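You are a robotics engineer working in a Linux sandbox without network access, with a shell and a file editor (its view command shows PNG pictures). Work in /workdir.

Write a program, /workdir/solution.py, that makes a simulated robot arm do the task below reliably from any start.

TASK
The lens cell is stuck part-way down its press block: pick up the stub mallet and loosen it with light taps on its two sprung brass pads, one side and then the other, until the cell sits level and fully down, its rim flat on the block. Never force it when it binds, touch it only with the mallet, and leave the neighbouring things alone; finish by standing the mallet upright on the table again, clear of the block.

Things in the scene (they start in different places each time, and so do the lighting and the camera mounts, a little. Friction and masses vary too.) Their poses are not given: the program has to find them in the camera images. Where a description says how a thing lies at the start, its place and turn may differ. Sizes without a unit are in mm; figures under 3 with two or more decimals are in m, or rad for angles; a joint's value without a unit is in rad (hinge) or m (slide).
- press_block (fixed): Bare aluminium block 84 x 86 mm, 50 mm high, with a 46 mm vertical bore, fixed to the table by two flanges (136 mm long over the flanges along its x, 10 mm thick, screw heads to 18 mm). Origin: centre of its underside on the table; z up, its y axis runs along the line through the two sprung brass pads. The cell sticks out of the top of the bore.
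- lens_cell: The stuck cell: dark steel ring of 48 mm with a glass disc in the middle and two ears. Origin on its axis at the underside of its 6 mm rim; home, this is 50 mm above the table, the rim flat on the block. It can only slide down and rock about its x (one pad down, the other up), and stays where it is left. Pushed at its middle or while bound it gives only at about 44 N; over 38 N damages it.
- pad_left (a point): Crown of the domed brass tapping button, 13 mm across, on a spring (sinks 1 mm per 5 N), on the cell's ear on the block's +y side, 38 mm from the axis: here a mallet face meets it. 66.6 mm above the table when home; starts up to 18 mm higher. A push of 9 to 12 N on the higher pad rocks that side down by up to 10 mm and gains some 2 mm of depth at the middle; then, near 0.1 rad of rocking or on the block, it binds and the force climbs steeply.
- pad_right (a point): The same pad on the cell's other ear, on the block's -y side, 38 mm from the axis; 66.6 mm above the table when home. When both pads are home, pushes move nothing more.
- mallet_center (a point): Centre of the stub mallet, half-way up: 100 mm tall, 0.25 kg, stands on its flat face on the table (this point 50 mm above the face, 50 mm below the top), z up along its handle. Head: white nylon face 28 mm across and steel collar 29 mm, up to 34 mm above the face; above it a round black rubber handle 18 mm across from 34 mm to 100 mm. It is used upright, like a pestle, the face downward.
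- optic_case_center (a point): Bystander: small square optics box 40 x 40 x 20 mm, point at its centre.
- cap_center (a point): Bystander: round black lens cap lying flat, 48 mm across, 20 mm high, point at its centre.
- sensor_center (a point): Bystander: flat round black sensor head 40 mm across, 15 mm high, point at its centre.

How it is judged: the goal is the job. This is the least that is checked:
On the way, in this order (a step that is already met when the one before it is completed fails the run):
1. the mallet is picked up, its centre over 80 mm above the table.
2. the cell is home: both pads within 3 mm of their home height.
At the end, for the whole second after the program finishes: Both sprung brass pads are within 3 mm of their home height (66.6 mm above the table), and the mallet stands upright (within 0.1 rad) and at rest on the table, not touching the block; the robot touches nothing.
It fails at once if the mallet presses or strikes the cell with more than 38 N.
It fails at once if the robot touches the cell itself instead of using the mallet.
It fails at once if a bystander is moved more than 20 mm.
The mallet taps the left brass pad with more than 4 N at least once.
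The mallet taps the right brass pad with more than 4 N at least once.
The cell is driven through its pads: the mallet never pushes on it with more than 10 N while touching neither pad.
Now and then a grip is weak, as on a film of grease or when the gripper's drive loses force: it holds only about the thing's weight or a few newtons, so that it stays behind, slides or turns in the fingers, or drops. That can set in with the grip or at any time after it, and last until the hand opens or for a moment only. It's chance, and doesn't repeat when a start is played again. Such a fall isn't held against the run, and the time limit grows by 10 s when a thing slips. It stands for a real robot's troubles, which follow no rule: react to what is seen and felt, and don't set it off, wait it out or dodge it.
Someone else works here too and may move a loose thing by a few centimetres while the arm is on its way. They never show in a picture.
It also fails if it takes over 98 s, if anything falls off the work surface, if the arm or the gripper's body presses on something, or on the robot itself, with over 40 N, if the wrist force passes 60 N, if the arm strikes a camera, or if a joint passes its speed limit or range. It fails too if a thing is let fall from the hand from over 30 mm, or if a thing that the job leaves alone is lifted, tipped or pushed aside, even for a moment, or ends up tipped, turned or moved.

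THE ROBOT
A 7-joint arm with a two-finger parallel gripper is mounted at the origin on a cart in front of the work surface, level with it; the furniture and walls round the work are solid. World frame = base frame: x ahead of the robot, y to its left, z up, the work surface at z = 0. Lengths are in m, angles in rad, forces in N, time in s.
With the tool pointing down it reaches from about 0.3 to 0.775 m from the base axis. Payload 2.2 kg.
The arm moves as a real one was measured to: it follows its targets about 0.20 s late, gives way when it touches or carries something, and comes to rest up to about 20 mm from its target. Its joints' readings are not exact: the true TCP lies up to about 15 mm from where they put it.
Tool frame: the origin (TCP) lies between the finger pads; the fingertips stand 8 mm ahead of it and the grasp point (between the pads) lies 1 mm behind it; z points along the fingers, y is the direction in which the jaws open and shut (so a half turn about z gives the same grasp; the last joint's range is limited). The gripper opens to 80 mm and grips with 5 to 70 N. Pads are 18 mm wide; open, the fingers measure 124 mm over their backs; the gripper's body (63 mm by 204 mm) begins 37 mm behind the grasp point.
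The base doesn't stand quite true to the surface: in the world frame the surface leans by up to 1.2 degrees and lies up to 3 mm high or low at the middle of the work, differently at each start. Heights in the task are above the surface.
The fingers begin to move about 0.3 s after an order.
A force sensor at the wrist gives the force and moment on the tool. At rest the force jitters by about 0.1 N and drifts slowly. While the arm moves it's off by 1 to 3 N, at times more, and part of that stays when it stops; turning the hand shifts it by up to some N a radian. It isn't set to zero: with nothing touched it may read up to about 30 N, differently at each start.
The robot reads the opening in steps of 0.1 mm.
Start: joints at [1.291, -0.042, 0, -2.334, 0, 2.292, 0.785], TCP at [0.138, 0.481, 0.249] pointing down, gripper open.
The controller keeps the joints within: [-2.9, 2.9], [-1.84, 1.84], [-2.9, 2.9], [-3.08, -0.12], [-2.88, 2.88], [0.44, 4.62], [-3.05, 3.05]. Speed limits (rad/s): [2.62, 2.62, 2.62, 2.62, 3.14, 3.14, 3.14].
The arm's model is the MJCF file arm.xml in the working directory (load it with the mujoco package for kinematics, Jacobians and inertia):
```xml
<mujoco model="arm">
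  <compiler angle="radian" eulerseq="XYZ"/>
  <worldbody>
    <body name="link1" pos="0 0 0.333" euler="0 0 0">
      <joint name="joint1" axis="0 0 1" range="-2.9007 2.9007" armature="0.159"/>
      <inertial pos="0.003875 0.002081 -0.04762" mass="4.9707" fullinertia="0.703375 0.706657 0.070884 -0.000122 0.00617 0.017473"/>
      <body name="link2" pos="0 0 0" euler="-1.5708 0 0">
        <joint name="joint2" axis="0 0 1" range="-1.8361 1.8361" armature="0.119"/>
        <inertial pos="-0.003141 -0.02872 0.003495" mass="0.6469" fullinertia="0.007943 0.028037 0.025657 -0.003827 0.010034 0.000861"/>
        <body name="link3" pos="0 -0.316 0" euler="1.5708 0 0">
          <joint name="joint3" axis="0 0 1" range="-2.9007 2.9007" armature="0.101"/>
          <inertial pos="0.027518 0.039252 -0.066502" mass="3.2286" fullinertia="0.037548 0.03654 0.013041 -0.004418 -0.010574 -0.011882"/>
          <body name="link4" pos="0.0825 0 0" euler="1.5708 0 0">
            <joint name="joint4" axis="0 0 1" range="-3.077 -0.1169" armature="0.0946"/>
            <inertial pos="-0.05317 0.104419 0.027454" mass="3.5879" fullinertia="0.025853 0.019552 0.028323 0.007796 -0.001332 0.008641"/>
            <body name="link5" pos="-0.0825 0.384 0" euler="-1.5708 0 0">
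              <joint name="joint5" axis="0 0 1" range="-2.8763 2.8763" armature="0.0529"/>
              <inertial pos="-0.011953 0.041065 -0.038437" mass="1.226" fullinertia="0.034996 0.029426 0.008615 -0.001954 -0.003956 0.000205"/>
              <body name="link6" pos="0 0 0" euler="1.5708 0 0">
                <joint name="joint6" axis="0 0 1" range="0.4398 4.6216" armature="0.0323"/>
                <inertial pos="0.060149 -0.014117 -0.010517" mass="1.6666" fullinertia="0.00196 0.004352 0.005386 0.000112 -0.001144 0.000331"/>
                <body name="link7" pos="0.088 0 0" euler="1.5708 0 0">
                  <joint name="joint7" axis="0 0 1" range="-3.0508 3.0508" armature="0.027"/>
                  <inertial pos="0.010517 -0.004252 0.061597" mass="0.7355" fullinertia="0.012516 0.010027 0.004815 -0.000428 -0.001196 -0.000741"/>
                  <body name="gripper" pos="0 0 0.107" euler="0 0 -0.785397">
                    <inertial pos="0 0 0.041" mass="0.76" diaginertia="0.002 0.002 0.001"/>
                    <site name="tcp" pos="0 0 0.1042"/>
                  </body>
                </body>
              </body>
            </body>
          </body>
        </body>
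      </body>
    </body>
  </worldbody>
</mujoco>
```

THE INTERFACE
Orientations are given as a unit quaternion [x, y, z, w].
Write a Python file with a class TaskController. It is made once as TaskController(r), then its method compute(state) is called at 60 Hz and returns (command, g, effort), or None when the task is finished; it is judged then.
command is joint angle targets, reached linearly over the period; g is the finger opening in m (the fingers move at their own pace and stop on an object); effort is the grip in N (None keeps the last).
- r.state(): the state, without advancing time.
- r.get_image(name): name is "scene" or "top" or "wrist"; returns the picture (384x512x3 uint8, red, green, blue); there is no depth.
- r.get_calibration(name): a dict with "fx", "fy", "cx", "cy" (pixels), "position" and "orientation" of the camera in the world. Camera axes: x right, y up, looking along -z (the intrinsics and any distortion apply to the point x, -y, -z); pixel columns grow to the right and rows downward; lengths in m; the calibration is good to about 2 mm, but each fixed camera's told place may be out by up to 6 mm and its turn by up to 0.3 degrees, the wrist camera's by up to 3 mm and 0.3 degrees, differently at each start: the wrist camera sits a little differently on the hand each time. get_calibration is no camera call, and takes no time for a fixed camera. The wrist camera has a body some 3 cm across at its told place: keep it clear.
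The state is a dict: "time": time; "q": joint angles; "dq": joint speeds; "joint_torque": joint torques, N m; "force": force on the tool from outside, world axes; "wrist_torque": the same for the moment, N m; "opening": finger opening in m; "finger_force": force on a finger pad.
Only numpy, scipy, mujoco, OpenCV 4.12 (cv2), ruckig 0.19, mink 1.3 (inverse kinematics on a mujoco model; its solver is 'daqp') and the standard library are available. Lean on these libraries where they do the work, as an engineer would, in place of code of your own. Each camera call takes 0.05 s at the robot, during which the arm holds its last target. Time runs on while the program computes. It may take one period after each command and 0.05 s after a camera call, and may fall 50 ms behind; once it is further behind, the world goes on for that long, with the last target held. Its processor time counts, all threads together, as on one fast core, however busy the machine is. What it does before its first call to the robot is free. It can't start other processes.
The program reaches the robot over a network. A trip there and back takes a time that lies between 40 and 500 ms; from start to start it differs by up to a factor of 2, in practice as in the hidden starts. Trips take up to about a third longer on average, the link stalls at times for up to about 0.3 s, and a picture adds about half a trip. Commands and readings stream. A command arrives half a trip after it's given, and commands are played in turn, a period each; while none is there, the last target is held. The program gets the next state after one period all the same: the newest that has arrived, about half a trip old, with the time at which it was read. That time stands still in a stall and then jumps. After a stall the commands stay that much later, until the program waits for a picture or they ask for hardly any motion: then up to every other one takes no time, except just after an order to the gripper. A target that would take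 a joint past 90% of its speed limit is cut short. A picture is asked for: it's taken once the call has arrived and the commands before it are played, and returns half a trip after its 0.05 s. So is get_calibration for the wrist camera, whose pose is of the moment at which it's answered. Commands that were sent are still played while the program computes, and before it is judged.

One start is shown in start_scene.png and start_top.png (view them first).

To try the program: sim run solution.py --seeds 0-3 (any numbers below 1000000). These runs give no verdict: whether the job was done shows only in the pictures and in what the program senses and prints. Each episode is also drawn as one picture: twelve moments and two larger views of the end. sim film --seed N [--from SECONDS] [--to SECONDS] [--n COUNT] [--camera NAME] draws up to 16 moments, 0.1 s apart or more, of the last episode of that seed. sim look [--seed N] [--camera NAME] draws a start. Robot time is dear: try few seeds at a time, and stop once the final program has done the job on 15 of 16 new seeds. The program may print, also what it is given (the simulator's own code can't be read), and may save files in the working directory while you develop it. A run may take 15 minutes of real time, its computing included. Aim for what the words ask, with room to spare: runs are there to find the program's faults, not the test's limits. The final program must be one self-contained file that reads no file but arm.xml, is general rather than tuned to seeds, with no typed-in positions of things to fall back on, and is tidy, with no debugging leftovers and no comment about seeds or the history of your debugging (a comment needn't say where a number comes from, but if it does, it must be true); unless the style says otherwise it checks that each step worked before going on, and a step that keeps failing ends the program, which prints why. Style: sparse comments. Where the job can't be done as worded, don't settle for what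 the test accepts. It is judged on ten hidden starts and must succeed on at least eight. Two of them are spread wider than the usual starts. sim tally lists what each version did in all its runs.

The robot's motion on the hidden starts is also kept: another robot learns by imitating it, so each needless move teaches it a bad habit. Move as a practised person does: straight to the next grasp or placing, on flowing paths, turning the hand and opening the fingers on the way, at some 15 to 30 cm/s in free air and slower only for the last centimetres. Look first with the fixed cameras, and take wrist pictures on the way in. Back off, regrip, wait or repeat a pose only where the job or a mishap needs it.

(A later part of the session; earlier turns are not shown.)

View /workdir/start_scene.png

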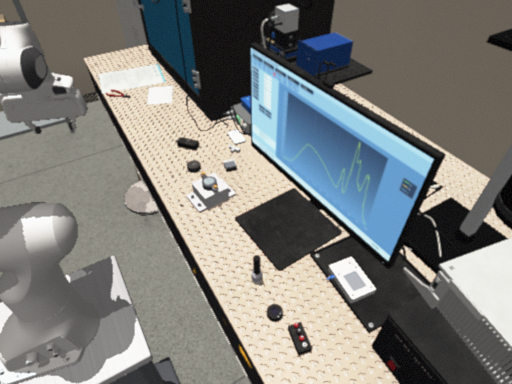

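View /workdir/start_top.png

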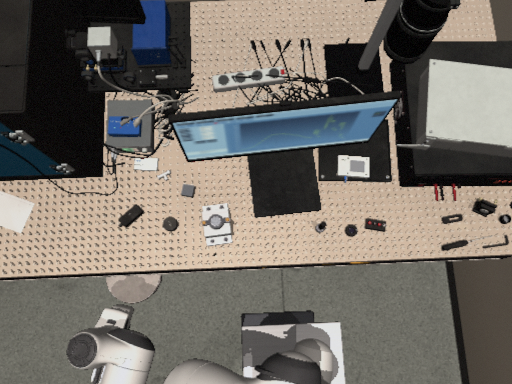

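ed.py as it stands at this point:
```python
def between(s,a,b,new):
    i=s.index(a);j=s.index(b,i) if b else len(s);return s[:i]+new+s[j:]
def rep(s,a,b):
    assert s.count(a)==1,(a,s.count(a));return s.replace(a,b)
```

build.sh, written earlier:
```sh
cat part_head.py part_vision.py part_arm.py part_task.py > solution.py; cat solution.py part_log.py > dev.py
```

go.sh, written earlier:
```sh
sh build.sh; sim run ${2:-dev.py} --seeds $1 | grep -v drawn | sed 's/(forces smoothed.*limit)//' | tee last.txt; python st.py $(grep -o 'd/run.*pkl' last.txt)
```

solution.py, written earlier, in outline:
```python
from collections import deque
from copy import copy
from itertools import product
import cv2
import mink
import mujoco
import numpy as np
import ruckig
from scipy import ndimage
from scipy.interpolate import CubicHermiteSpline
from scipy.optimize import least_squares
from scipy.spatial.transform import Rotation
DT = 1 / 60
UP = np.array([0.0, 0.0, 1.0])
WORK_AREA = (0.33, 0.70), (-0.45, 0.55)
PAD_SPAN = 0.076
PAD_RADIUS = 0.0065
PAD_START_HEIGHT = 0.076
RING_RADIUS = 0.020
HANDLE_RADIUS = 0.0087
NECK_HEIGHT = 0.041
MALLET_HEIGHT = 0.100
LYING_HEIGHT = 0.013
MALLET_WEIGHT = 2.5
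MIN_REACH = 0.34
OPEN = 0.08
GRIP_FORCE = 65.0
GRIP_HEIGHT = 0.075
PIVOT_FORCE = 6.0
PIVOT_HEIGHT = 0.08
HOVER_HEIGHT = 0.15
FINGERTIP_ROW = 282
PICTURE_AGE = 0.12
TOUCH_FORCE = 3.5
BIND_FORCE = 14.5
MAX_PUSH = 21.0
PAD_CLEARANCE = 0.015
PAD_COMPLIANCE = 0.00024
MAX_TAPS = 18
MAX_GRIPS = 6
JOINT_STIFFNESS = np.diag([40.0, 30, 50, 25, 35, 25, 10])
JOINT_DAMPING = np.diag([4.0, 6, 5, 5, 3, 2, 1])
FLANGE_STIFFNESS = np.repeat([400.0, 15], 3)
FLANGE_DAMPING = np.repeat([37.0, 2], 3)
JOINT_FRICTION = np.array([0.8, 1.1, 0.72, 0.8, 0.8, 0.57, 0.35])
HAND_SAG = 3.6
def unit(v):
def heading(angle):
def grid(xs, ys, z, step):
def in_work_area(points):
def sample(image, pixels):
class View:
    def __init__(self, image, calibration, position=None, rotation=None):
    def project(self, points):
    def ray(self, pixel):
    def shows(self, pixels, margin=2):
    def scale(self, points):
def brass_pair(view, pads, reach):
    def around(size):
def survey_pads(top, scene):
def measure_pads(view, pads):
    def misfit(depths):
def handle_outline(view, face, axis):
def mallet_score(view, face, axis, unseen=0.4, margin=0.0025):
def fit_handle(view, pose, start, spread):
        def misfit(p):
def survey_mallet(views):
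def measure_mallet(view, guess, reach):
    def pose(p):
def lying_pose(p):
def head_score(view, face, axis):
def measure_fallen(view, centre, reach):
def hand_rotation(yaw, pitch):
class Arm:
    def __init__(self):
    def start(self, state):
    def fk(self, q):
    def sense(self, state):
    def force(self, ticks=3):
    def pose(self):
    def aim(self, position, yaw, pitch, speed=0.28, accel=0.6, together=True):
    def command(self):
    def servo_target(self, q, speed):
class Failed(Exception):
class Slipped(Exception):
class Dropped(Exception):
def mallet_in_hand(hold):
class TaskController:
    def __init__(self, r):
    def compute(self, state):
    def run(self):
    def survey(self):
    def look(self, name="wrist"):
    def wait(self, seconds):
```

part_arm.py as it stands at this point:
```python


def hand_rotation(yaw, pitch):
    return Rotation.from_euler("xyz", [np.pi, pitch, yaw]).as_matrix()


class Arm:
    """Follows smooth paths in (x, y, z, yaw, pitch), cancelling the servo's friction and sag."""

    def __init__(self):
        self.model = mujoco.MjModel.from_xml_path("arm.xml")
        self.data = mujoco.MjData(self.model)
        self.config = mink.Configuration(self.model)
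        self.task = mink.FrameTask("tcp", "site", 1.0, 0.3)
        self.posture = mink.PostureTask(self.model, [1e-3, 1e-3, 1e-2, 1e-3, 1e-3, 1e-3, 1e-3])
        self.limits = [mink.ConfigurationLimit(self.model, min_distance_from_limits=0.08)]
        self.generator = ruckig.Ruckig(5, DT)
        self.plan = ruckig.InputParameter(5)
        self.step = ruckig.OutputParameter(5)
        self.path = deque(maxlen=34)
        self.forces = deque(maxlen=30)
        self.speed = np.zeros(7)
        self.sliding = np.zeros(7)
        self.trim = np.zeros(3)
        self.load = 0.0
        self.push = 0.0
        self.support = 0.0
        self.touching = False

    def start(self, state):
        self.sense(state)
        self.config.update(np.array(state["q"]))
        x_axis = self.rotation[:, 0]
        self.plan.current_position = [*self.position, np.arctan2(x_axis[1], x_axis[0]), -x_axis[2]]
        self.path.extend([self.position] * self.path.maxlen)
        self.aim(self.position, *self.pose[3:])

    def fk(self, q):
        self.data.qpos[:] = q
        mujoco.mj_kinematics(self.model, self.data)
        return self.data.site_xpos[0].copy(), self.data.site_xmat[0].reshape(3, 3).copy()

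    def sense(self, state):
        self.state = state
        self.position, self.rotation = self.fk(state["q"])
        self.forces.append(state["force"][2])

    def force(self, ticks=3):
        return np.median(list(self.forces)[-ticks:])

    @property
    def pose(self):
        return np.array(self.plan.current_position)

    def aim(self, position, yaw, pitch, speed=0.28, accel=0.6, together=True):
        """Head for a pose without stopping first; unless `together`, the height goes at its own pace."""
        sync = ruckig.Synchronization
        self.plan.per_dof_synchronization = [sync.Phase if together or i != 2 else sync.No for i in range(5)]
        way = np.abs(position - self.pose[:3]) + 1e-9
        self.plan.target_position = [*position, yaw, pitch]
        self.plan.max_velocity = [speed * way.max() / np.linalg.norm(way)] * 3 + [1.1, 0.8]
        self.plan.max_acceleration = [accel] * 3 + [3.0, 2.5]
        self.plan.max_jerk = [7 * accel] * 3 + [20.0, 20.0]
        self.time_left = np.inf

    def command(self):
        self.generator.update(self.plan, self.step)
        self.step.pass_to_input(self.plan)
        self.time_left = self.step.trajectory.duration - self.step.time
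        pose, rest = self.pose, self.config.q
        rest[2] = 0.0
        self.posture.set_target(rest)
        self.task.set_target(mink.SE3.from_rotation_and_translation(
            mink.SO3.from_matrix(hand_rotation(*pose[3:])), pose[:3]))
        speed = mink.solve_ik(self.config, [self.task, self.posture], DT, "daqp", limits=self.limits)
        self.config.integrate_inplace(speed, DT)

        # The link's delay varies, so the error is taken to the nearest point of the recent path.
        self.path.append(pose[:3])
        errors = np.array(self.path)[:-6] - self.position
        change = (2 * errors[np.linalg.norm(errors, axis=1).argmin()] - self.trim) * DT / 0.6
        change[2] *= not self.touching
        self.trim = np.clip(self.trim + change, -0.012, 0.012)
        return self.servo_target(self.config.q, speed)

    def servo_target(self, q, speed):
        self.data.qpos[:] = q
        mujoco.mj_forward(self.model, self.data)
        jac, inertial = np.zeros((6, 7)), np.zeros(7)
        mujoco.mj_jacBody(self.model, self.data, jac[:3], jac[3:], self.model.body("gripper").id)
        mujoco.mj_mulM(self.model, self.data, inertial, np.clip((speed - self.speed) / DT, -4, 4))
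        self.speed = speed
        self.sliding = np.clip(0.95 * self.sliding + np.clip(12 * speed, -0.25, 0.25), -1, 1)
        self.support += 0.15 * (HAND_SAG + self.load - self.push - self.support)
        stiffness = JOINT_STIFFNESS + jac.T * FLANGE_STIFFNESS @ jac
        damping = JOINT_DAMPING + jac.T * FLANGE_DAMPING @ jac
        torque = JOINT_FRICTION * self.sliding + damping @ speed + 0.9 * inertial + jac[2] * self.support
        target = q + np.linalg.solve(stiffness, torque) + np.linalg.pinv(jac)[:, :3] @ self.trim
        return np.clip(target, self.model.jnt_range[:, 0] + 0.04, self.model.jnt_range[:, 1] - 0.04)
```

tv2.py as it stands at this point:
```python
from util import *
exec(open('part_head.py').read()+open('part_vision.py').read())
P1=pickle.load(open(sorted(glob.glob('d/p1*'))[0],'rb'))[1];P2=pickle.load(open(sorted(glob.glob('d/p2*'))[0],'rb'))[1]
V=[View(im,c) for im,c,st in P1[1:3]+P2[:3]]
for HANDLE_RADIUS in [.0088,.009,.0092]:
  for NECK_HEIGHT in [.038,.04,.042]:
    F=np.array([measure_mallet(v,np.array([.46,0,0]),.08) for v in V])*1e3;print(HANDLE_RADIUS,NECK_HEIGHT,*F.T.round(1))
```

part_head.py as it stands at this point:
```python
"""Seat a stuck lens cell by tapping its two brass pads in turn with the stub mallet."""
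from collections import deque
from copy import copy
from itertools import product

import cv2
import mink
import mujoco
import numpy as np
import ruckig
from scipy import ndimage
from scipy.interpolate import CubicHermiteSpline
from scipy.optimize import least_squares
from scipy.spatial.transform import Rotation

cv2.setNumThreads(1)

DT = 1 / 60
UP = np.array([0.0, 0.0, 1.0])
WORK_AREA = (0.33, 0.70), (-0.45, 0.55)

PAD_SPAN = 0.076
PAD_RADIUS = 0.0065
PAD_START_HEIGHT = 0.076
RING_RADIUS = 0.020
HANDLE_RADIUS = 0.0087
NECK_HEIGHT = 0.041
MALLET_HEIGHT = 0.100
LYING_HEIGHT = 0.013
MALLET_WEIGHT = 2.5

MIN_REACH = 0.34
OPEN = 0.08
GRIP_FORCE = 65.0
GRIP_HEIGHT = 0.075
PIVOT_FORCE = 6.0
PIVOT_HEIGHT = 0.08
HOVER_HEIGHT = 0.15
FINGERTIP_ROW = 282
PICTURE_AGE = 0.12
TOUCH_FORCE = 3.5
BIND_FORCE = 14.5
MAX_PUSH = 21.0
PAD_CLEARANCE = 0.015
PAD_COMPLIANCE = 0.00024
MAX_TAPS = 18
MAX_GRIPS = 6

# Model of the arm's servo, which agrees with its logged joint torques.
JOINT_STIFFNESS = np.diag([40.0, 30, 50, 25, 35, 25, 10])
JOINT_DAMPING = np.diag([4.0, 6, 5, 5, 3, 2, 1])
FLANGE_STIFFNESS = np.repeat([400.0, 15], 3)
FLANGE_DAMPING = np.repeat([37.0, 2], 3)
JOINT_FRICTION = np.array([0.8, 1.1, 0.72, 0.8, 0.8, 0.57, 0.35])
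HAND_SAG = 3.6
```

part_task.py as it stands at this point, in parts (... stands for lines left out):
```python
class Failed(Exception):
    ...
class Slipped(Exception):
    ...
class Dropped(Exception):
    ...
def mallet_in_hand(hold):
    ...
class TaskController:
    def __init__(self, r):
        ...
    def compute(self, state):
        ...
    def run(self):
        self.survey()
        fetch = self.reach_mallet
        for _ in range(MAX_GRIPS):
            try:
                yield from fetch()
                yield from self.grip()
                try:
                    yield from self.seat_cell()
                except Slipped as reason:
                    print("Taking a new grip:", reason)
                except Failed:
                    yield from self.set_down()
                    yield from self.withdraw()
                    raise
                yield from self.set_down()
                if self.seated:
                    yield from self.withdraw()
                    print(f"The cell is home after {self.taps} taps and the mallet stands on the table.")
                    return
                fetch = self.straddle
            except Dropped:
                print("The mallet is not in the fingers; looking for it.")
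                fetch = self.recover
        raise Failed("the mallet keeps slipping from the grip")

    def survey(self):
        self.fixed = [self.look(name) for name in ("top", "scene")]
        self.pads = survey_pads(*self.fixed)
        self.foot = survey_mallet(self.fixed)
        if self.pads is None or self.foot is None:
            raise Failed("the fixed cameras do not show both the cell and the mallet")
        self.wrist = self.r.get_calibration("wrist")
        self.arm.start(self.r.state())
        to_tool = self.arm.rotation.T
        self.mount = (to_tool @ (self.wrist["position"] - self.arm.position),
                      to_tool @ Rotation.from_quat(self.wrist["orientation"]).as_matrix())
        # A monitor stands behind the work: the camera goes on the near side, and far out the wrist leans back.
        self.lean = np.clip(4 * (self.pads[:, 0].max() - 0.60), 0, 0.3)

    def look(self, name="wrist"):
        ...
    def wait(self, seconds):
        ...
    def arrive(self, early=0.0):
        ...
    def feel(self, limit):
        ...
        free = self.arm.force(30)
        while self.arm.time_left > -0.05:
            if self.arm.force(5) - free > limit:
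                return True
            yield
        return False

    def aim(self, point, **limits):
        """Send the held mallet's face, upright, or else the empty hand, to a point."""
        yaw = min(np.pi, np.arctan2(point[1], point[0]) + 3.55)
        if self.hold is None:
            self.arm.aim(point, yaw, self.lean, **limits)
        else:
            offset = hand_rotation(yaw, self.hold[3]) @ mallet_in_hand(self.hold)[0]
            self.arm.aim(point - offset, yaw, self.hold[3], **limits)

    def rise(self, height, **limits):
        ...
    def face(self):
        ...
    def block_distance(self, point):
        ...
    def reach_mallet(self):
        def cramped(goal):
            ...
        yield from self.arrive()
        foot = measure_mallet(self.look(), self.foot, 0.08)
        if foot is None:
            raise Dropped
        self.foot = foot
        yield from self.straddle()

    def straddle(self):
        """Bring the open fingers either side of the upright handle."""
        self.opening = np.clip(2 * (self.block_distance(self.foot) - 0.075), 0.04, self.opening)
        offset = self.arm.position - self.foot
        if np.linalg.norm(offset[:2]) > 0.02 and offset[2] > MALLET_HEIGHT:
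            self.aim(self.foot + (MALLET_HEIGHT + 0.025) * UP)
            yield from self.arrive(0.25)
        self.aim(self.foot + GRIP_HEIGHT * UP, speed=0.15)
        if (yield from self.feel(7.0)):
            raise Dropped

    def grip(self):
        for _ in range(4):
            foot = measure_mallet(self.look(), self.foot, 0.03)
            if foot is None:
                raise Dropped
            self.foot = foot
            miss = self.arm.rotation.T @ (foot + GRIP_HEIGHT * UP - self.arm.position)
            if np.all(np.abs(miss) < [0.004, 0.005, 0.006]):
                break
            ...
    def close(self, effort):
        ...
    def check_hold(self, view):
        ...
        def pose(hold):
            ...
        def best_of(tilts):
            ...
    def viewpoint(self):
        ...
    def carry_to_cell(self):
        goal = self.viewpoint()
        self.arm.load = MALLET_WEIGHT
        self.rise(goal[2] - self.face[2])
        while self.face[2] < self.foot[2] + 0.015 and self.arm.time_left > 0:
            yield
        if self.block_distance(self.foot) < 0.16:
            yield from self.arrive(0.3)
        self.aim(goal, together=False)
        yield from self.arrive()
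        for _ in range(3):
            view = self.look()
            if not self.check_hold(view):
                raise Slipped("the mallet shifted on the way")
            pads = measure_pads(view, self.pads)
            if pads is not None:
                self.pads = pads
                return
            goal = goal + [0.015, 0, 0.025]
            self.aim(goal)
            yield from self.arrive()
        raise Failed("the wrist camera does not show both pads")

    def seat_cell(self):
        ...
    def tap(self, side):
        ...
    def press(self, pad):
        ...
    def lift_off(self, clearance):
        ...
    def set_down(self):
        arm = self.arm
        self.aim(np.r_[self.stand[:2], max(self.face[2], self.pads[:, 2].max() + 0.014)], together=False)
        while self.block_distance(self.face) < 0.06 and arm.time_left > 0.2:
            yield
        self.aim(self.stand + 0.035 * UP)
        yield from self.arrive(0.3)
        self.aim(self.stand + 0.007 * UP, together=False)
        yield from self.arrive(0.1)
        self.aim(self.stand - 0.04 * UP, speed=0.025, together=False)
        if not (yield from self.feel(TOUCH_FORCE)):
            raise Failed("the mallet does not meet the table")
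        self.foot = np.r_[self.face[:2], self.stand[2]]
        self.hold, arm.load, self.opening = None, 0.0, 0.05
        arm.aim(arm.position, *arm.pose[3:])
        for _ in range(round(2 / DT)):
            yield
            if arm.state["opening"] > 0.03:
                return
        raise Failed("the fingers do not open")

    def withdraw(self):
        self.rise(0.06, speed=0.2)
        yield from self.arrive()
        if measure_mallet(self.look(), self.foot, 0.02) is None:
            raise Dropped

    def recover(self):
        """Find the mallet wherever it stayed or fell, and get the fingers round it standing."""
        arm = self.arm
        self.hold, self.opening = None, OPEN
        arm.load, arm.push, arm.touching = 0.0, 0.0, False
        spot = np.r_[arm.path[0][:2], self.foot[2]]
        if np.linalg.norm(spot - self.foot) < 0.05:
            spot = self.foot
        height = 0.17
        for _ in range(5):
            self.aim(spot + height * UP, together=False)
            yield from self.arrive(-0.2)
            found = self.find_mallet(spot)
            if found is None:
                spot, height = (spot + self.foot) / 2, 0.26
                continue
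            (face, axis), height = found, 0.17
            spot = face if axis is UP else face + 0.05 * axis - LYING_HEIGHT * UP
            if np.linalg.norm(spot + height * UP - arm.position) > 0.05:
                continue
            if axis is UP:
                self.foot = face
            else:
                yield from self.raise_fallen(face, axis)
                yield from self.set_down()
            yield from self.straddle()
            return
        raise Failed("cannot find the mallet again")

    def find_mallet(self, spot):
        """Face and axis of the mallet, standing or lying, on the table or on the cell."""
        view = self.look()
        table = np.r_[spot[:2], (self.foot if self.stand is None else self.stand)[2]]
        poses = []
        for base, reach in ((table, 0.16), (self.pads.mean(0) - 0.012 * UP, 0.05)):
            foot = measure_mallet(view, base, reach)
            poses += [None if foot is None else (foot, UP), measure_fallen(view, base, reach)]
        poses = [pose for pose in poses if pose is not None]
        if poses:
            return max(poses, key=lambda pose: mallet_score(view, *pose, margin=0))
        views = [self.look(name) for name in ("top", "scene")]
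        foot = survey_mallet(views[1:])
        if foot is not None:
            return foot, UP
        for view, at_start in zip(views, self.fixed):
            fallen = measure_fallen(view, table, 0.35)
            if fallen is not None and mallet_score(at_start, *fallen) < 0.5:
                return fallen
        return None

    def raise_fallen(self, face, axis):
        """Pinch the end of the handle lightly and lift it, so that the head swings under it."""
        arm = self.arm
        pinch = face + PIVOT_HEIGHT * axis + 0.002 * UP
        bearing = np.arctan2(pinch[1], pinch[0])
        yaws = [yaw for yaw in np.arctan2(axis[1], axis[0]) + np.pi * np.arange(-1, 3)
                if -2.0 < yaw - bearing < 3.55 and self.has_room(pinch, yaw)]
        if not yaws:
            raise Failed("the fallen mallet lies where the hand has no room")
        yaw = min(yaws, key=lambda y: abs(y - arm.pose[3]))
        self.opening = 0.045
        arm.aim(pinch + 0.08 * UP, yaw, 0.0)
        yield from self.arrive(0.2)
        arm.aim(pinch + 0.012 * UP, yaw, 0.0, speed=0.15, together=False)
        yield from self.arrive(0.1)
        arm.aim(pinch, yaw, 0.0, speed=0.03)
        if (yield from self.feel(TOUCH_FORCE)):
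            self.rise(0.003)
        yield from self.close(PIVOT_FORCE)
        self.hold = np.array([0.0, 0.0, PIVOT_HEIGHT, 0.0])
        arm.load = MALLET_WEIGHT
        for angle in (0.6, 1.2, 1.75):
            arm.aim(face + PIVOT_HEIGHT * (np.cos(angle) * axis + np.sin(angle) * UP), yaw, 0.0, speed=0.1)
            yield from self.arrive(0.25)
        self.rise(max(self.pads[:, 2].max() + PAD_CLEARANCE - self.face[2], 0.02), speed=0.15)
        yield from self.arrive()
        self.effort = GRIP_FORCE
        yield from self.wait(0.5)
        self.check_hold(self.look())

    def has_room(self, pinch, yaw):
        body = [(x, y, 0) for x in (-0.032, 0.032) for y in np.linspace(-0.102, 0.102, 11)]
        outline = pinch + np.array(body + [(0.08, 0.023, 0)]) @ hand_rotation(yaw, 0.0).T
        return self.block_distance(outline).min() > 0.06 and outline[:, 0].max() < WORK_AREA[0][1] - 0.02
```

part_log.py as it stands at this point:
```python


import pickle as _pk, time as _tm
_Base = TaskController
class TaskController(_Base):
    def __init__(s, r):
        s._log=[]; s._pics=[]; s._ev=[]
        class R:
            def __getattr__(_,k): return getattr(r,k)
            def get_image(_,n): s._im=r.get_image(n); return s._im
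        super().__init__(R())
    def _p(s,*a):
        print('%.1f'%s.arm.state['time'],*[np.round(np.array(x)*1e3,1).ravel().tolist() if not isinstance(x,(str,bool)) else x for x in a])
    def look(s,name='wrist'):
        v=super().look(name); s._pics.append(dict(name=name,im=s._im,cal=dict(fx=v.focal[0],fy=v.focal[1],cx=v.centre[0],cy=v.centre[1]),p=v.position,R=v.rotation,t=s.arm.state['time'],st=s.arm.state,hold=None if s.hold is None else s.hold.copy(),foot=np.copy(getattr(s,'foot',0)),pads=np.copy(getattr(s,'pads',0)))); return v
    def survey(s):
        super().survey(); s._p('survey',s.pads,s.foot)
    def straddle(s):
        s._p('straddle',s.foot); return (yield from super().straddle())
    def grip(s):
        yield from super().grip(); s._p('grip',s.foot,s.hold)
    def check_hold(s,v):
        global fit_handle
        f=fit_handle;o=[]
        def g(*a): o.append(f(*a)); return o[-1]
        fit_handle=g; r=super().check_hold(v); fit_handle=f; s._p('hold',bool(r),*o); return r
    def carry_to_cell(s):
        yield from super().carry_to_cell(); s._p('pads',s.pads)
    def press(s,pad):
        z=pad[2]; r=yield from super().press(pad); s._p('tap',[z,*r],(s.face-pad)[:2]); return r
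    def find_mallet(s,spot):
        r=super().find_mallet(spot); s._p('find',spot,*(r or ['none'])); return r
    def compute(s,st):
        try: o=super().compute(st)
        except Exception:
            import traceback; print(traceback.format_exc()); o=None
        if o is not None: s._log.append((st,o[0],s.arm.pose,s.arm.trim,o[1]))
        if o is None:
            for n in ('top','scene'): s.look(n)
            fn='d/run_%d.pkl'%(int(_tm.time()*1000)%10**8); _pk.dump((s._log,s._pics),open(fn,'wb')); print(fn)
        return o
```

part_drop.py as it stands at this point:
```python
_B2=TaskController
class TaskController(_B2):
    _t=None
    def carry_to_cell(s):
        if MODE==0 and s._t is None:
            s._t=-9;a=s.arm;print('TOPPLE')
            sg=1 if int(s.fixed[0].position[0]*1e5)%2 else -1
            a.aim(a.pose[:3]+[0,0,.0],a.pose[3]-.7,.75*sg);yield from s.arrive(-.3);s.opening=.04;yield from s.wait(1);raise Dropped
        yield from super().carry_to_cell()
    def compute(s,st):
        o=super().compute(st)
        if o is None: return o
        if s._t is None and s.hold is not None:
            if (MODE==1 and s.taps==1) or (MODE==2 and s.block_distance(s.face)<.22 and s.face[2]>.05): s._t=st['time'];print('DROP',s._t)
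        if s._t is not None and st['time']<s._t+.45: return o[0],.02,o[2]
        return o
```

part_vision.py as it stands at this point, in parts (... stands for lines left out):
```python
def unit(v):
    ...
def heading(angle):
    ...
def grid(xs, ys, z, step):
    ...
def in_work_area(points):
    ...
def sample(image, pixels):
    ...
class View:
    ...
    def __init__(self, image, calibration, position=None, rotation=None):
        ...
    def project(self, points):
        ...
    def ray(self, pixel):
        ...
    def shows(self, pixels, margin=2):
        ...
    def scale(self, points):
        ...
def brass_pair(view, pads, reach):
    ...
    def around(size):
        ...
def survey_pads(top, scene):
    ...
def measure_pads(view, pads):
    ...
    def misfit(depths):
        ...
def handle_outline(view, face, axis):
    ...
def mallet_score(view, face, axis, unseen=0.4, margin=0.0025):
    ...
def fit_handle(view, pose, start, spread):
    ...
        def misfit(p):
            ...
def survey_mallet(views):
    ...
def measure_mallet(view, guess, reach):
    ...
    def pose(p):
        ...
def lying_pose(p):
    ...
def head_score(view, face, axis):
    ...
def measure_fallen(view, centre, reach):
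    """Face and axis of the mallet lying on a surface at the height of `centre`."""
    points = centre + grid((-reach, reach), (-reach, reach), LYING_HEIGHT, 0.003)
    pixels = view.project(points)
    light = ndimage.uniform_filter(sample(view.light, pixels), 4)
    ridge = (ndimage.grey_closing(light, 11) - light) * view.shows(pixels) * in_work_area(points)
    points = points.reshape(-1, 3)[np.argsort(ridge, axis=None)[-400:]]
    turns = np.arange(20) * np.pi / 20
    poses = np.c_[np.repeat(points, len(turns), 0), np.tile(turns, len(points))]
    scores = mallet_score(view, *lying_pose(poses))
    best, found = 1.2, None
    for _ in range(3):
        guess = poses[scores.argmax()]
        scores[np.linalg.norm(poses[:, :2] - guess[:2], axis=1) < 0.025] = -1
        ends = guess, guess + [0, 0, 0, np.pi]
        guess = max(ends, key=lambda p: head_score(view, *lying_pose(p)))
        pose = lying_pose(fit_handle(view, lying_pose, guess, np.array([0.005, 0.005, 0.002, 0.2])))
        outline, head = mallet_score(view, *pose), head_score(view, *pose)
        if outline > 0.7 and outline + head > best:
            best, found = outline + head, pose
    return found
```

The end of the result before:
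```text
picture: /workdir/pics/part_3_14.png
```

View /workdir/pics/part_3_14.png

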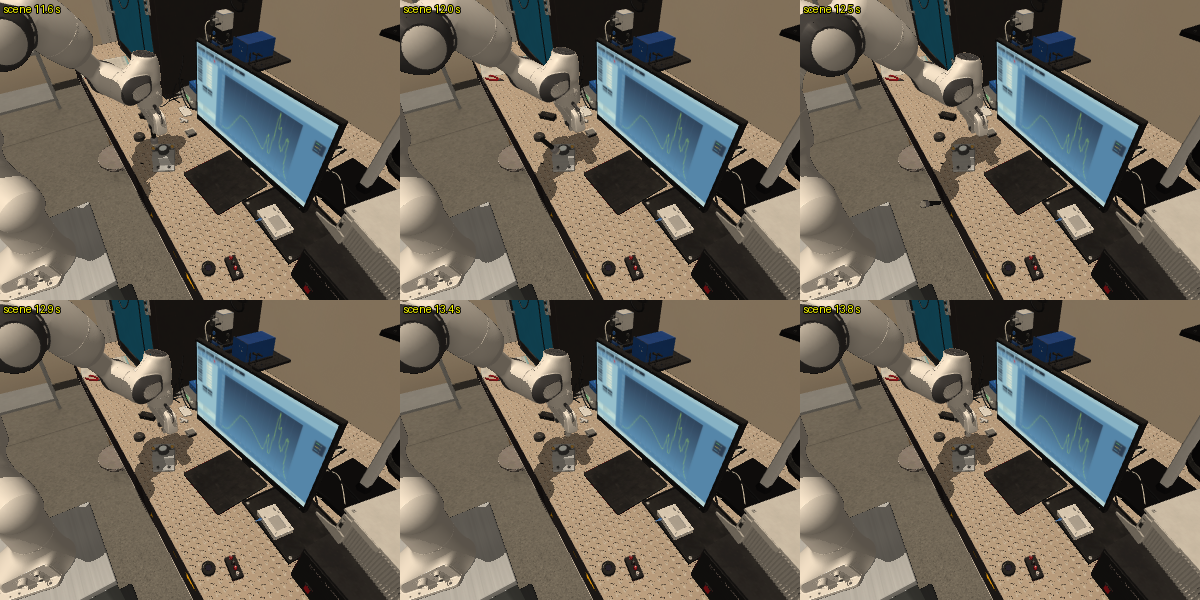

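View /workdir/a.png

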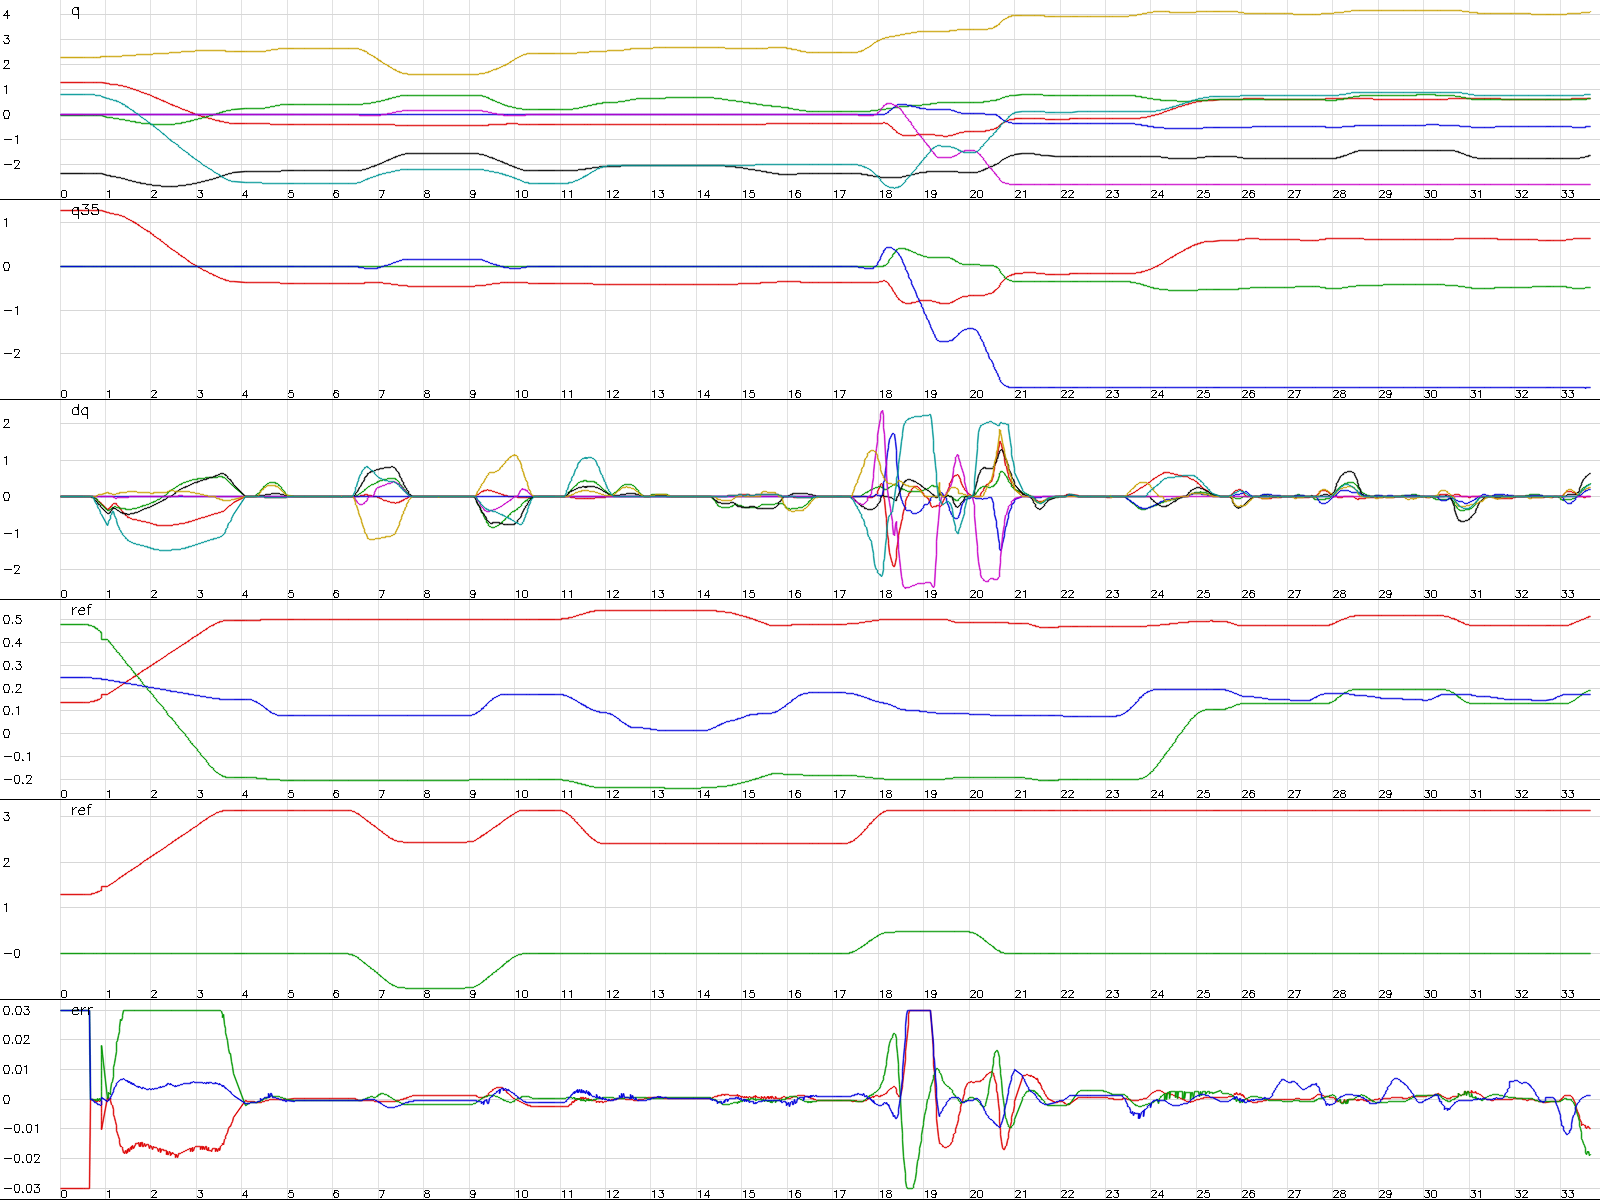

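```bash
cd /workdir; python - <<'E'
from ed import *
s=open('part_arm.py').read()
s=rep(s,"[1e-3, 1e-3, 1e-2, 1e-3, 1e-3, 1e-3, 1e-3])","[2e-3, 2e-3, 1e-2, 2e-3, 2e-2, 2e-3, 2e-3], gain=0.1)")
s=rep(s,"min_distance_from_limits=0.08)]","min_distance_from_limits=0.08),\n                       mink.VelocityLimit(self.model, {f\"joint{i}\": 1.9 for i in range(1, 8)})]")
open('part_arm.py','w').write(s)
s=open('part_head.py').read()
s=rep(s,"(-0.45, 0.55)","(-0.42, 0.48)")
s=rep(s,"PIVOT_FORCE = 6.0","PIVOT_FORCE = 5.0")
s=rep(s,"GRIP_HEIGHT = 0.075","GRIP_HEIGHT = 0.074")
s=rep(s,"FINGERTIP_ROW","FINGERTIP = 0.008\nFINGERTIP_ROW")
open('part_head.py','w').write(s)
s=open('part_task.py').read()
s=rep(s,"np.clip(4 * (self.pads[:, 0].max() - 0.60), 0, 0.3)","np.clip(3 * (self.pads[:, 0].max() - 0.605), 0, 0.2)")
s=between(s,"    def aim(self, point","    def rise",'''    def aim(self, point, yaw=None, **limits):
        """Send the held mallet's face, upright, or else the empty hand, to a point."""
        if yaw is None:
            yaw = min(np.pi, np.arctan2(point[1], point[0]) + YAW_RANGE[1])
        if self.hold is None:
            self.arm.aim(point, yaw, self.lean, **limits)
        else:
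            pitch = np.clip(self.hold[3], -0.3, 0.3)
            self.arm.aim(point - hand_rotation(yaw, pitch) @ mallet_in_hand(self.hold)[0], yaw, pitch, **limits)

    def yaws_along(self, direction, point):
        """Reachable turns of the hand with the jaws across a direction, nearest first."""
        yaws = np.arctan2(direction[1], direction[0]) + np.pi * np.arange(-1, 3)
        low, high = np.arctan2(point[1], point[0]) + np.array(YAW_RANGE)
        return sorted(yaws[(yaws > low) & (yaws < high)], key=lambda yaw: abs(yaw - self.arm.pose[3]))

''')
s=between(s,"    def straddle","    def grip",'''    def straddle(self):
        """Bring the open fingers either side of the upright handle, keeping them off the cell."""
        away = (self.foot - self.pads.mean(0)) * [1, 1, 0]
        room = np.linalg.norm(away) - 0.075
        self.opening = np.clip(2 * room, 0.04, max(self.opening, 0.04))
        yaw = self.yaws_along(away, self.foot)[0] if room < 0.02 and self.foot[2] < 0.035 else None
        offset = self.arm.position - self.foot
        if offset[2] > MALLET_HEIGHT and (np.linalg.norm(offset[:2]) > 0.02 or yaw is not None):
            self.aim(self.foot + (MALLET_HEIGHT + 0.025) * UP, yaw)
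            yield from self.arrive(0.25)
        self.aim(self.foot + GRIP_HEIGHT * UP, yaw, speed=0.15)
        if (yield from self.feel(7.0)):
            raise Dropped

''')
s=rep(s,'''        self.hold, arm.load, self.opening = None, 0.0, 0.05
''','''        yield from self.release()

    def release(self):
        arm = self.arm
        self.hold, arm.load, self.opening = None, 0.0, 0.05
''')
s=between(s,"    def recover",None,'''    def recover(self):
        """Find the mallet wherever it stayed or fell, and get the fingers round it standing."""
        arm = self.arm
        self.hold, self.opening = None, 0.06
        arm.load, arm.push, arm.touching = 0.0, 0.0, False
        spot, height = np.r_[arm.path[0][:2], self.foot[2]], 0.17
        if np.linalg.norm(spot - self.foot) < 0.05:
            spot = self.foot
        if arm.position[2] < 0.12:
            self.rise(0.15 - arm.position[2])
            yield from self.arrive(0.25)
        for _ in range(5):
            self.aim(spot + height * UP, together=False)
            yield from self.arrive(-0.1)
            view = self.look()
            found = self.find_near(view, spot) or self.find_far(spot)
            if found is None:
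                spot, height = (spot + self.foot) / 2, 0.26
                continue
            (face, axis), height = found, 0.17
            standing = axis[2] > 0.5
            spot = face if standing else face + 0.05 * axis - LYING_HEIGHT * UP
            if np.linalg.norm(spot + height * UP - arm.position) > 0.05 or mallet_score(view, *found, unseen=0) < 0.72:
                continue
            if standing:
                self.foot = face
            else:
                yield from self.stand_up(face, axis)
            yield from self.straddle()
            return
        raise Failed("cannot find the mallet again")

    def find_near(self, view, spot):
        """Face and axis of the mallet in a wrist picture, standing or lying, on the table or on the cell."""
        poses = []
        for base, reach in ((np.r_[spot[:2], self.table_height(spot)], 0.16), (self.pads.mean(0) - 0.012 * UP, 0.04)):
            foot = measure_mallet(view, base, reach)
            if foot is not None and view.project(foot + NECK_HEIGHT * UP)[1] < FINGERTIP_ROW:
                poses.append((foot, UP))
            poses.append(measure_fallen(view, base, reach))
        poses = [pose for pose in poses if pose is not None and in_work_area(pose[0])]
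        return max(poses, key=lambda pose: mallet_score(view, *pose, margin=0), default=None)

    def find_far(self, spot):
        """The same from the fixed cameras, ignoring what looked like a mallet already at the start."""
        top, scene = self.look("top"), self.look("scene")
        foot = survey_mallet([scene])
        if foot is not None and (np.linalg.norm(foot - self.foot) < 0.03 or mallet_score(self.fixed[1], foot, UP) < 0.35):
            return foot, UP
        for view, at_start in zip((top, scene), self.fixed):
            fallen = measure_fallen(view, spot * [1, 1, 0], 0.35)
            if fallen is not None and mallet_score(at_start, *fallen) < 0.35:
                return fallen
        return None

    def table_height(self, point):
        at_block = self.pads[:, 2].mean() - PAD_START_HEIGHT + min(0.002 * self.taps, 0.01)
        stand = self.foot if self.stand is None else self.stand
        return stand[2] if np.linalg.norm((point - stand)[:2]) < self.block_distance(point) else at_block

    def stand_up(self, face, axis):
        """Pinch the end of the lying handle lightly and swing it up over the edge of the head."""
        arm = self.arm
        pinch = face + PIVOT_HEIGHT * axis
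        yaws = [yaw for yaw in self.yaws_along(axis, pinch) if self.has_room(pinch, yaw)]
        if not yaws:
            raise Failed("the fallen mallet lies where the hand has no room")
        yaw = yaws[0]
        self.opening = 0.04
        arm.aim(pinch + 0.09 * UP, yaw, 0.0)
        yield from self.arrive(0.2)
        arm.aim(pinch + 0.012 * UP, yaw, 0.0, speed=0.15, together=False)
        yield from self.arrive(0.1)
        arm.aim(pinch - 0.035 * UP, yaw, 0.0, speed=0.025)
        if not (yield from self.feel(TOUCH_FORCE)):
            raise Dropped
        edge = np.r_[face[:2], arm.position[2] - FINGERTIP]
        self.rise(0.004)
        yield from self.close(PIVOT_FORCE)
        self.hold = np.array([0.0, 0.0, PIVOT_HEIGHT, 0.0])
        for _ in range(8):
            if self.block_distance(edge + 0.01 * axis) > self.block_distance(edge) < 0.11:
                edge = edge + 0.01 * axis
        for angle in np.linspace(0, np.pi / 2 + 0.1, 6):
            along, across = np.cos(angle) * axis + np.sin(angle) * UP, np.cos(angle) * UP - np.sin(angle) * axis
            arm.aim(edge + (PIVOT_HEIGHT - 0.003 * angle) * along + LYING_HEIGHT * across, yaw, 0.0, speed=0.08)
            yield from self.arrive(0.2)
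        yield from self.arrive(-0.3)
        self.foot = edge - LYING_HEIGHT * axis
        yield from self.release()
        self.rise(0.06)
        yield from self.arrive(0.2)

    def has_room(self, pinch, yaw):
        body = [(x, y, 0) for x in (-0.032, 0.032) for y in np.linspace(-0.102, 0.102, 11)]
        outline = pinch + np.array(body + [1.2 * self.mount[0]]) @ hand_rotation(yaw, 0.0).T
        return self.block_distance(outline).min() > 0.06 and outline[:, 0].max() < WORK_AREA[0][1] - 0.02
''')
s=rep(s,'''                self.foot = face
            else:
                yield from self.stand_up(face, axis)
            yield from self.straddle()
''','''                self.foot = face
                yield from self.straddle()
            else:
                yield from self.stand_up(face, axis)
                yield from self.reach_mallet()
''')
s=rep(s,'''                    yield from self.seat_cell()
''','''                    yield from (self.lift_clear() if self.seated else self.seat_cell())
''')
s=between(s,"    def carry_to_cell","        self.aim(goal, together=False)",'''    def lift_clear(self):
        self.arm.load = MALLET_WEIGHT
        self.rise(self.viewpoint()[2] - self.face[2])
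        while self.face[2] < self.foot[2] + 0.015 and self.arm.time_left > 0:
            yield
        if self.block_distance(self.foot) < 0.16:
            yield from self.arrive(0.3)

    def carry_to_cell(self):
        yield from self.lift_clear()
        goal = self.viewpoint()
''')
open('part_task.py','w').write(s)
s=open('part_head.py').read()
s=rep(s,"OPEN = ","YAW_RANGE = -2.0, 3.55\nOPEN = ")
open('part_head.py','w').write(s)
s=open('part_vision.py').read()
s=rep(s,"[0.005, 0.005, 0.002, 0.2]","[0.005, 0.005, 1e-5, 0.2]")
open('part_vision.py','w').write(s)
s=open('part_log.py').read()
s=between(s,"    def find_mallet","    def compute",'''    def find_near(s,v,spot):
        r=super().find_near(v,spot); s._p('near',spot,*(r or ['none']),r and mallet_score(v,*r,unseen=0) or 0); return r
    def find_far(s,spot):
        r=super().find_far(spot); s._p('far',spot,*(r or ['none'])); return r
''')
open('part_log.py','w').write(s)
E
sed -i 's/sg=1 if.*/sg=-1/' part_drop.py; sh build.sh; cat > tik.py <<'E'
from solution import *
np.set_printoptions(precision=2,suppress=True,linewidth=200)
q0=np.array([1.291,-.042,0,-2.334,0,2.292,.785])
for foot in [(.36,-.25),(.37,0),(.55,-.3),(.36,.12)]:
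  for lean in (0,.2,.3):
    c=TaskController(None);a=c.arm;c.lean=lean;c.foot=np.r_[foot,0];st=lambda q:dict(q=q,force=np.zeros(3));a.start(st(q0));Q=[];E=0
    def go(g):
        global E
        try:
            for _ in g:
                a.command();Q.append(a.config.q);a.sense(st(Q[-1]));E=max(E,np.linalg.norm(a.position-a.pose[:3]))
        except AttributeError: pass
    go(c.reach_mallet())
    for p in [c.foot+.074*UP,c.foot+.18*UP,[.65,.25,.15],[.38,.15,.14]]: c.aim(np.array(p));go(c.arrive())
    Q=np.array(Q);print(foot,lean,np.abs(np.diff(Q,axis=0)).max(0)*60,Q.min(0)[[2,3,4,6]],Q.max(0)[[2,4,5]],round(E*1e3,2))
E
python tik.py; sh go.sh 16-19 drop1.py | grep -v ' tap '
```

```text
(0.36, -0.25) 0 [0.81 0.69 0.01 1.17 0.01 0.61 1.42] [-0.01 -2.87 -0.01 -2.76] [0.   0.   2.82] 0.06
(0.36, -0.25) 0.2 [1.9  0.7  1.9  1.08 0.76 0.71 1.61] [-0.69 -2.91 -0.31 -2.97] [0.73 0.29 3.1 ] 8.5
(0.36, -0.25) 0.3 [1.9  0.62 1.9  1.04 1.9  0.59 1.9 ] [-2.58 -2.95 -0.73 -2.97] [0.07 0.27 3.25] 28.3
(0.37, 0) 0 [0.79 0.75 0.02 1.17 0.01 0.76 1.71] [-0.01 -2.91 -0.01 -2.36] [0.   0.   2.91] 0.07
(0.37, 0) 0.2 [0.93 0.92 1.02 1.08 0.5  0.87 1.83] [-0.13 -2.99 -0.31 -2.37] [0.06 0.01 3.24] 0.07
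(0.37, 0) 0.3 [1.9  1.02 1.9  1.04 1.9  1.   1.9 ] [-0.44 -3.   -0.73 -2.44] [0.31 0.13 3.42] 2.86
(0.55, -0.3) 0 [0.8  0.69 0.01 1.17 0.01 0.48 1.36] [-0.01 -2.85 -0.   -2.76] [0.   0.   2.66] 0.05
(0.55, -0.3) 0.2 [0.81 0.63 0.25 1.08 0.36 0.44 1.29] [-0.07 -2.86 -0.31 -2.94] [0.08 0.19 2.92] 0.06
(0.55, -0.3) 0.3 [1.06 0.6  0.89 1.04 1.16 0.44 1.56] [-0.25 -2.86 -0.73 -2.97] [0.17 0.25 3.02] 0.06
(0.36, 0.12) 0 [0.68 0.78 0.02 1.17 0.01 0.73 1.78] [-0.01 -2.81 -0.   -2.03] [0.  0.  2.9] 0.06
(0.36, 0.12) 0.2 [1.9  1.01 1.9  1.08 1.9  1.19 1.74] [-0.19 -2.91 -1.02 -1.87] [ 0.37 -0.    3.14] 6.31
(0.36, 0.12) 0.3 [1.9  0.91 1.9  1.04 1.9  1.22 1.9 ] [-0.31 -2.94 -1.8  -1.76] [ 0.54 -0.    3.11] 9.36
seed 16: ran (31.05 s, 1.69 s of it while the program computed)
  peaks : {'wrist_N': 14.14, 'joint_speed': 0.5}; upsets: ['mallet was moved 20 mm at 2.6 s']
  printed:
    0.7 survey [496.5, 235.2, 81.1, 490.5, 160.0, 85.7] [414.0, -88.5, 0.0]
    3.7 straddle [441.6, -94.6, 11.3]
    6.1 grip [441.3, -93.7, 10.5] [0.4, 0.0, 74.1, 0.0]
    8.2 hold True [0.4, 0.6, 74.1, -0.0]
    8.2 pads [506.0, 234.7, 82.4, 500.7, 159.1, 86.9]
    DROP 10.875
    The mallet is not in the fingers; looking for it.
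    12.8 near [503.8, 199.1, 10.5] none [0.0]
    12.8 far [503.8, 199.1, 10.5] [481.1, 306.7, 13.0] [891.5, 453.0, 0.0]
    15.1 near [525.7, 329.4, -0.0] [496.9, 304.3, 22.1] [874.5, 485.1, 0.0] [1000.0]
    24.0 straddle [550.4, 337.5, 30.8]
    25.5 straddle [562.9, 345.3, 45.8]
    The mallet is not in the fingers; looking for it.
    27.6 near [562.9, 345.3, 45.8] [470.0, 281.1, 22.1] [893.2, 449.7, 0.0] [837.4000244140625]
    28.9 near [514.7, 303.6, 9.1] [469.7, 285.2, 22.1] [895.8, 444.5, 0.0] [1000.0]
    Stopped: the fallen mallet lies where the hand has no room
    d/run_20986916.pkl
seed 17: ran (66.69 s, 2.62 s of it while the program computed)
  peaks : {'wrist_N': 14.19, 'joint_speed': 0.49}
  printed:
    0.5 survey [445.6, 236.2, 78.6, 436.6, 160.4, 77.9] [411.0, -151.5, 0.0]
    3.8 straddle [417.7, -157.6, 1.5]
    5.9 grip [417.5, -155.8, 1.4] [0.5, 0.0, 73.2, 0.0]
    8.4 hold True [0.5, 1.1, 73.2, -0.0]
    8.4 pads [452.1, 228.3, 86.5, 443.9, 152.7, 85.7]
    DROP 10.9583
    The mallet is not in the fingers; looking for it.
    12.9 near [448.3, 186.5, 1.4] none [0.0]
    12.9 far [448.3, 186.5, 1.4] [437.6, 296.8, 13.0] [812.6, 582.8, 0.0]
    15.1 near [478.2, 325.9, -0.0] [451.0, 279.5, 23.3] [751.4, 659.9, 0.0] [1000.0]
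    The mallet is not in the fingers; looking for it.
    25.1 near [463.8, 290.7, 9.6] [450.9, 276.2, 23.3] [757.2, 653.2, 0.0] [1000.0]
    The mallet is not in the fingers; looking for it.
    35.3 near [471.4, 293.9, 9.5] [456.6, 277.4, 23.3] [764.0, 645.2, 0.0] [1000.0]
    The mallet is not in the fingers; looking for it.
    45.5 near [469.6, 288.4, 9.6] [454.9, 275.1, 23.3] [775.7, 631.1, 0.0] [1000.0]
    The mallet is not in the fingers; looking for it.
    55.8 near [475.9, 292.1, 9.5] [459.9, 276.9, 23.3] [785.9, 618.3, 0.0] [1000.0]
    The mallet is not in the fingers; looking for it.
    Stopped: the mallet keeps slipping from the grip
    d/run_21028295.pkl
seed 18: ran (79.65 s, 2.56 s of it while the program computed)
  peaks : {'wrist_N': 13.68, 'joint_speed': 0.51}; upsets: ['mallet was moved 35 mm at 3.1 s']
  printed:
    0.7 survey [493.3, 247.6, 69.2, 456.2, 181.4, 66.0] [447.0, -46.5, 0.0]
    3.9 straddle [484.5, -31.4, 3.1]
    6.4 grip [483.2, -30.4, 6.8] [1.4, 0.0, 69.8, 0.0]
    8.4 hold True [1.4, 1.8, 69.8, -0.0]
    8.4 pads [496.4, 238.0, 85.2, 460.8, 171.0, 82.0]
    DROP 10.9083
    The mallet is not in the fingers; looking for it.
    12.9 near [486.2, 218.7, 6.8] [416.4, 310.5, 21.1] [437.7, 899.1, 0.0] [850.4000244140625]
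    14.7 near [438.3, 355.5, 8.1] [417.8, 311.2, 21.1] [437.7, 899.1, 0.0] [988.2000122070312]
    The mallet is not in the fingers; looking for it.
    26.8 near [412.1, 299.5, 6.7] [412.6, 279.3, 21.1] [464.0, 885.9, 0.0] [1000.0]
    38.5 straddle [492.9, 331.4, 8.3]
    The mallet is not in the fingers; looking for it.
    41.6 near [492.9, 331.4, 8.3] [413.6, 271.5, 21.1] [537.5, 843.3, 0.0] [829.5999755859375]
    43.0 near [440.5, 313.7, 8.1] [414.0, 273.9, 21.1] [527.2, 849.8, 0.0] [1000.0]
    The mallet is not in the fingers; looking for it.
    50.4 near [492.9, 331.4, 8.3] [419.8, 267.2, 21.1] [483.1, 875.5, 0.0] [830.0999755859375]
    51.7 near [444.0, 311.0, 8.1] [419.7, 269.6, 21.1] [474.9, 880.0, 0.0] [996.7999877929688]
    63.6 straddle [509.6, 339.3, 8.3]
    The mallet is not in the fingers; looking for it.
    66.8 near [509.6, 339.3, 8.3] [428.2, 288.5, 21.1] [584.3, 811.6, 0.0] [737.7000122070312]
    68.1 near [457.4, 329.1, 8.1] [425.8, 285.9, 21.1] [573.3, 819.4, 0.0] [950.7000122070312]
    The mallet is not in the fingers; looking for it.
    Stopped: the mallet keeps slipping from the grip
    d/run_21076348.pkl
seed 19: ran (14.55 s, 0.73 s of it while the program computed)
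  peaks : {'wrist_N': 13.11, 'joint_speed': 0.55}
  printed:
    0.6 survey [530.7, 297.0, 67.6, 462.2, 263.8, 65.0] [430.5, 70.5, 0.0]
    3.1 straddle [441.3, 67.7, 3.3]
    5.2 grip [440.2, 69.5, 3.3] [1.5, 0.0, 74.1, 0.0]
    7.1 hold True [1.5, 0.6, 74.1, -0.0]
    7.1 pads [537.6, 281.5, 84.3, 469.7, 247.5, 81.6]
    DROP 9.4583
    The mallet is not in the fingers; looking for it.
    11.3 near [504.9, 263.8, 3.3] [466.0, 268.2, 84.2] [998.7, -50.7, 0.0] [783.7000122070312]
    12.7 near [516.0, 265.7, 71.2] [468.7, 264.7, 84.2] [999.8, -19.6, 0.0] [737.2999877929688]
    Stopped: the fallen mallet lies where the hand has no room
    d/run_20969925.pkl
4 run
d/run_20986916.pkl 17(-6,-4)
    grip z [ 84.6 175.  176.3 176.5  15.2  14.9  15.1  15.   16.8  80.7] weak drive ticks 42
d/run_21028295.pkl 17(-5,0)
    grip z [ 74.6 177.2  17.9  17.6  17.7  17.7  20.1  82.6  17.9  17.4  17.7  17.6  19.9  82.5  18.   17.5  17.7  17.7  20.   82.7  17.7  17.5  17.6  17.6  19.9  82.6
  18.   17.5  17.7  17.7  19.8  83. ] weak drive ticks 41
d/run_21076348.pkl 16(-5,-1)
    grip z [ 76.6 175.7  14.8  14.6  14.7  14.8  17.2  80.7  14.7  14.2  14.3  14.3  16.8  80.3  14.6  14.3  14.3  14.3  16.8  20.2  14.5  14.3  14.4  14.4  16.9  80.1
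  15.2  14.7  14.8  14.8  17.4  80.4] weak drive ticks 41
d/run_20969925.pkl 16(-8,6)
    grip z [ 77.4 172. ] weak drive ticks 41
```

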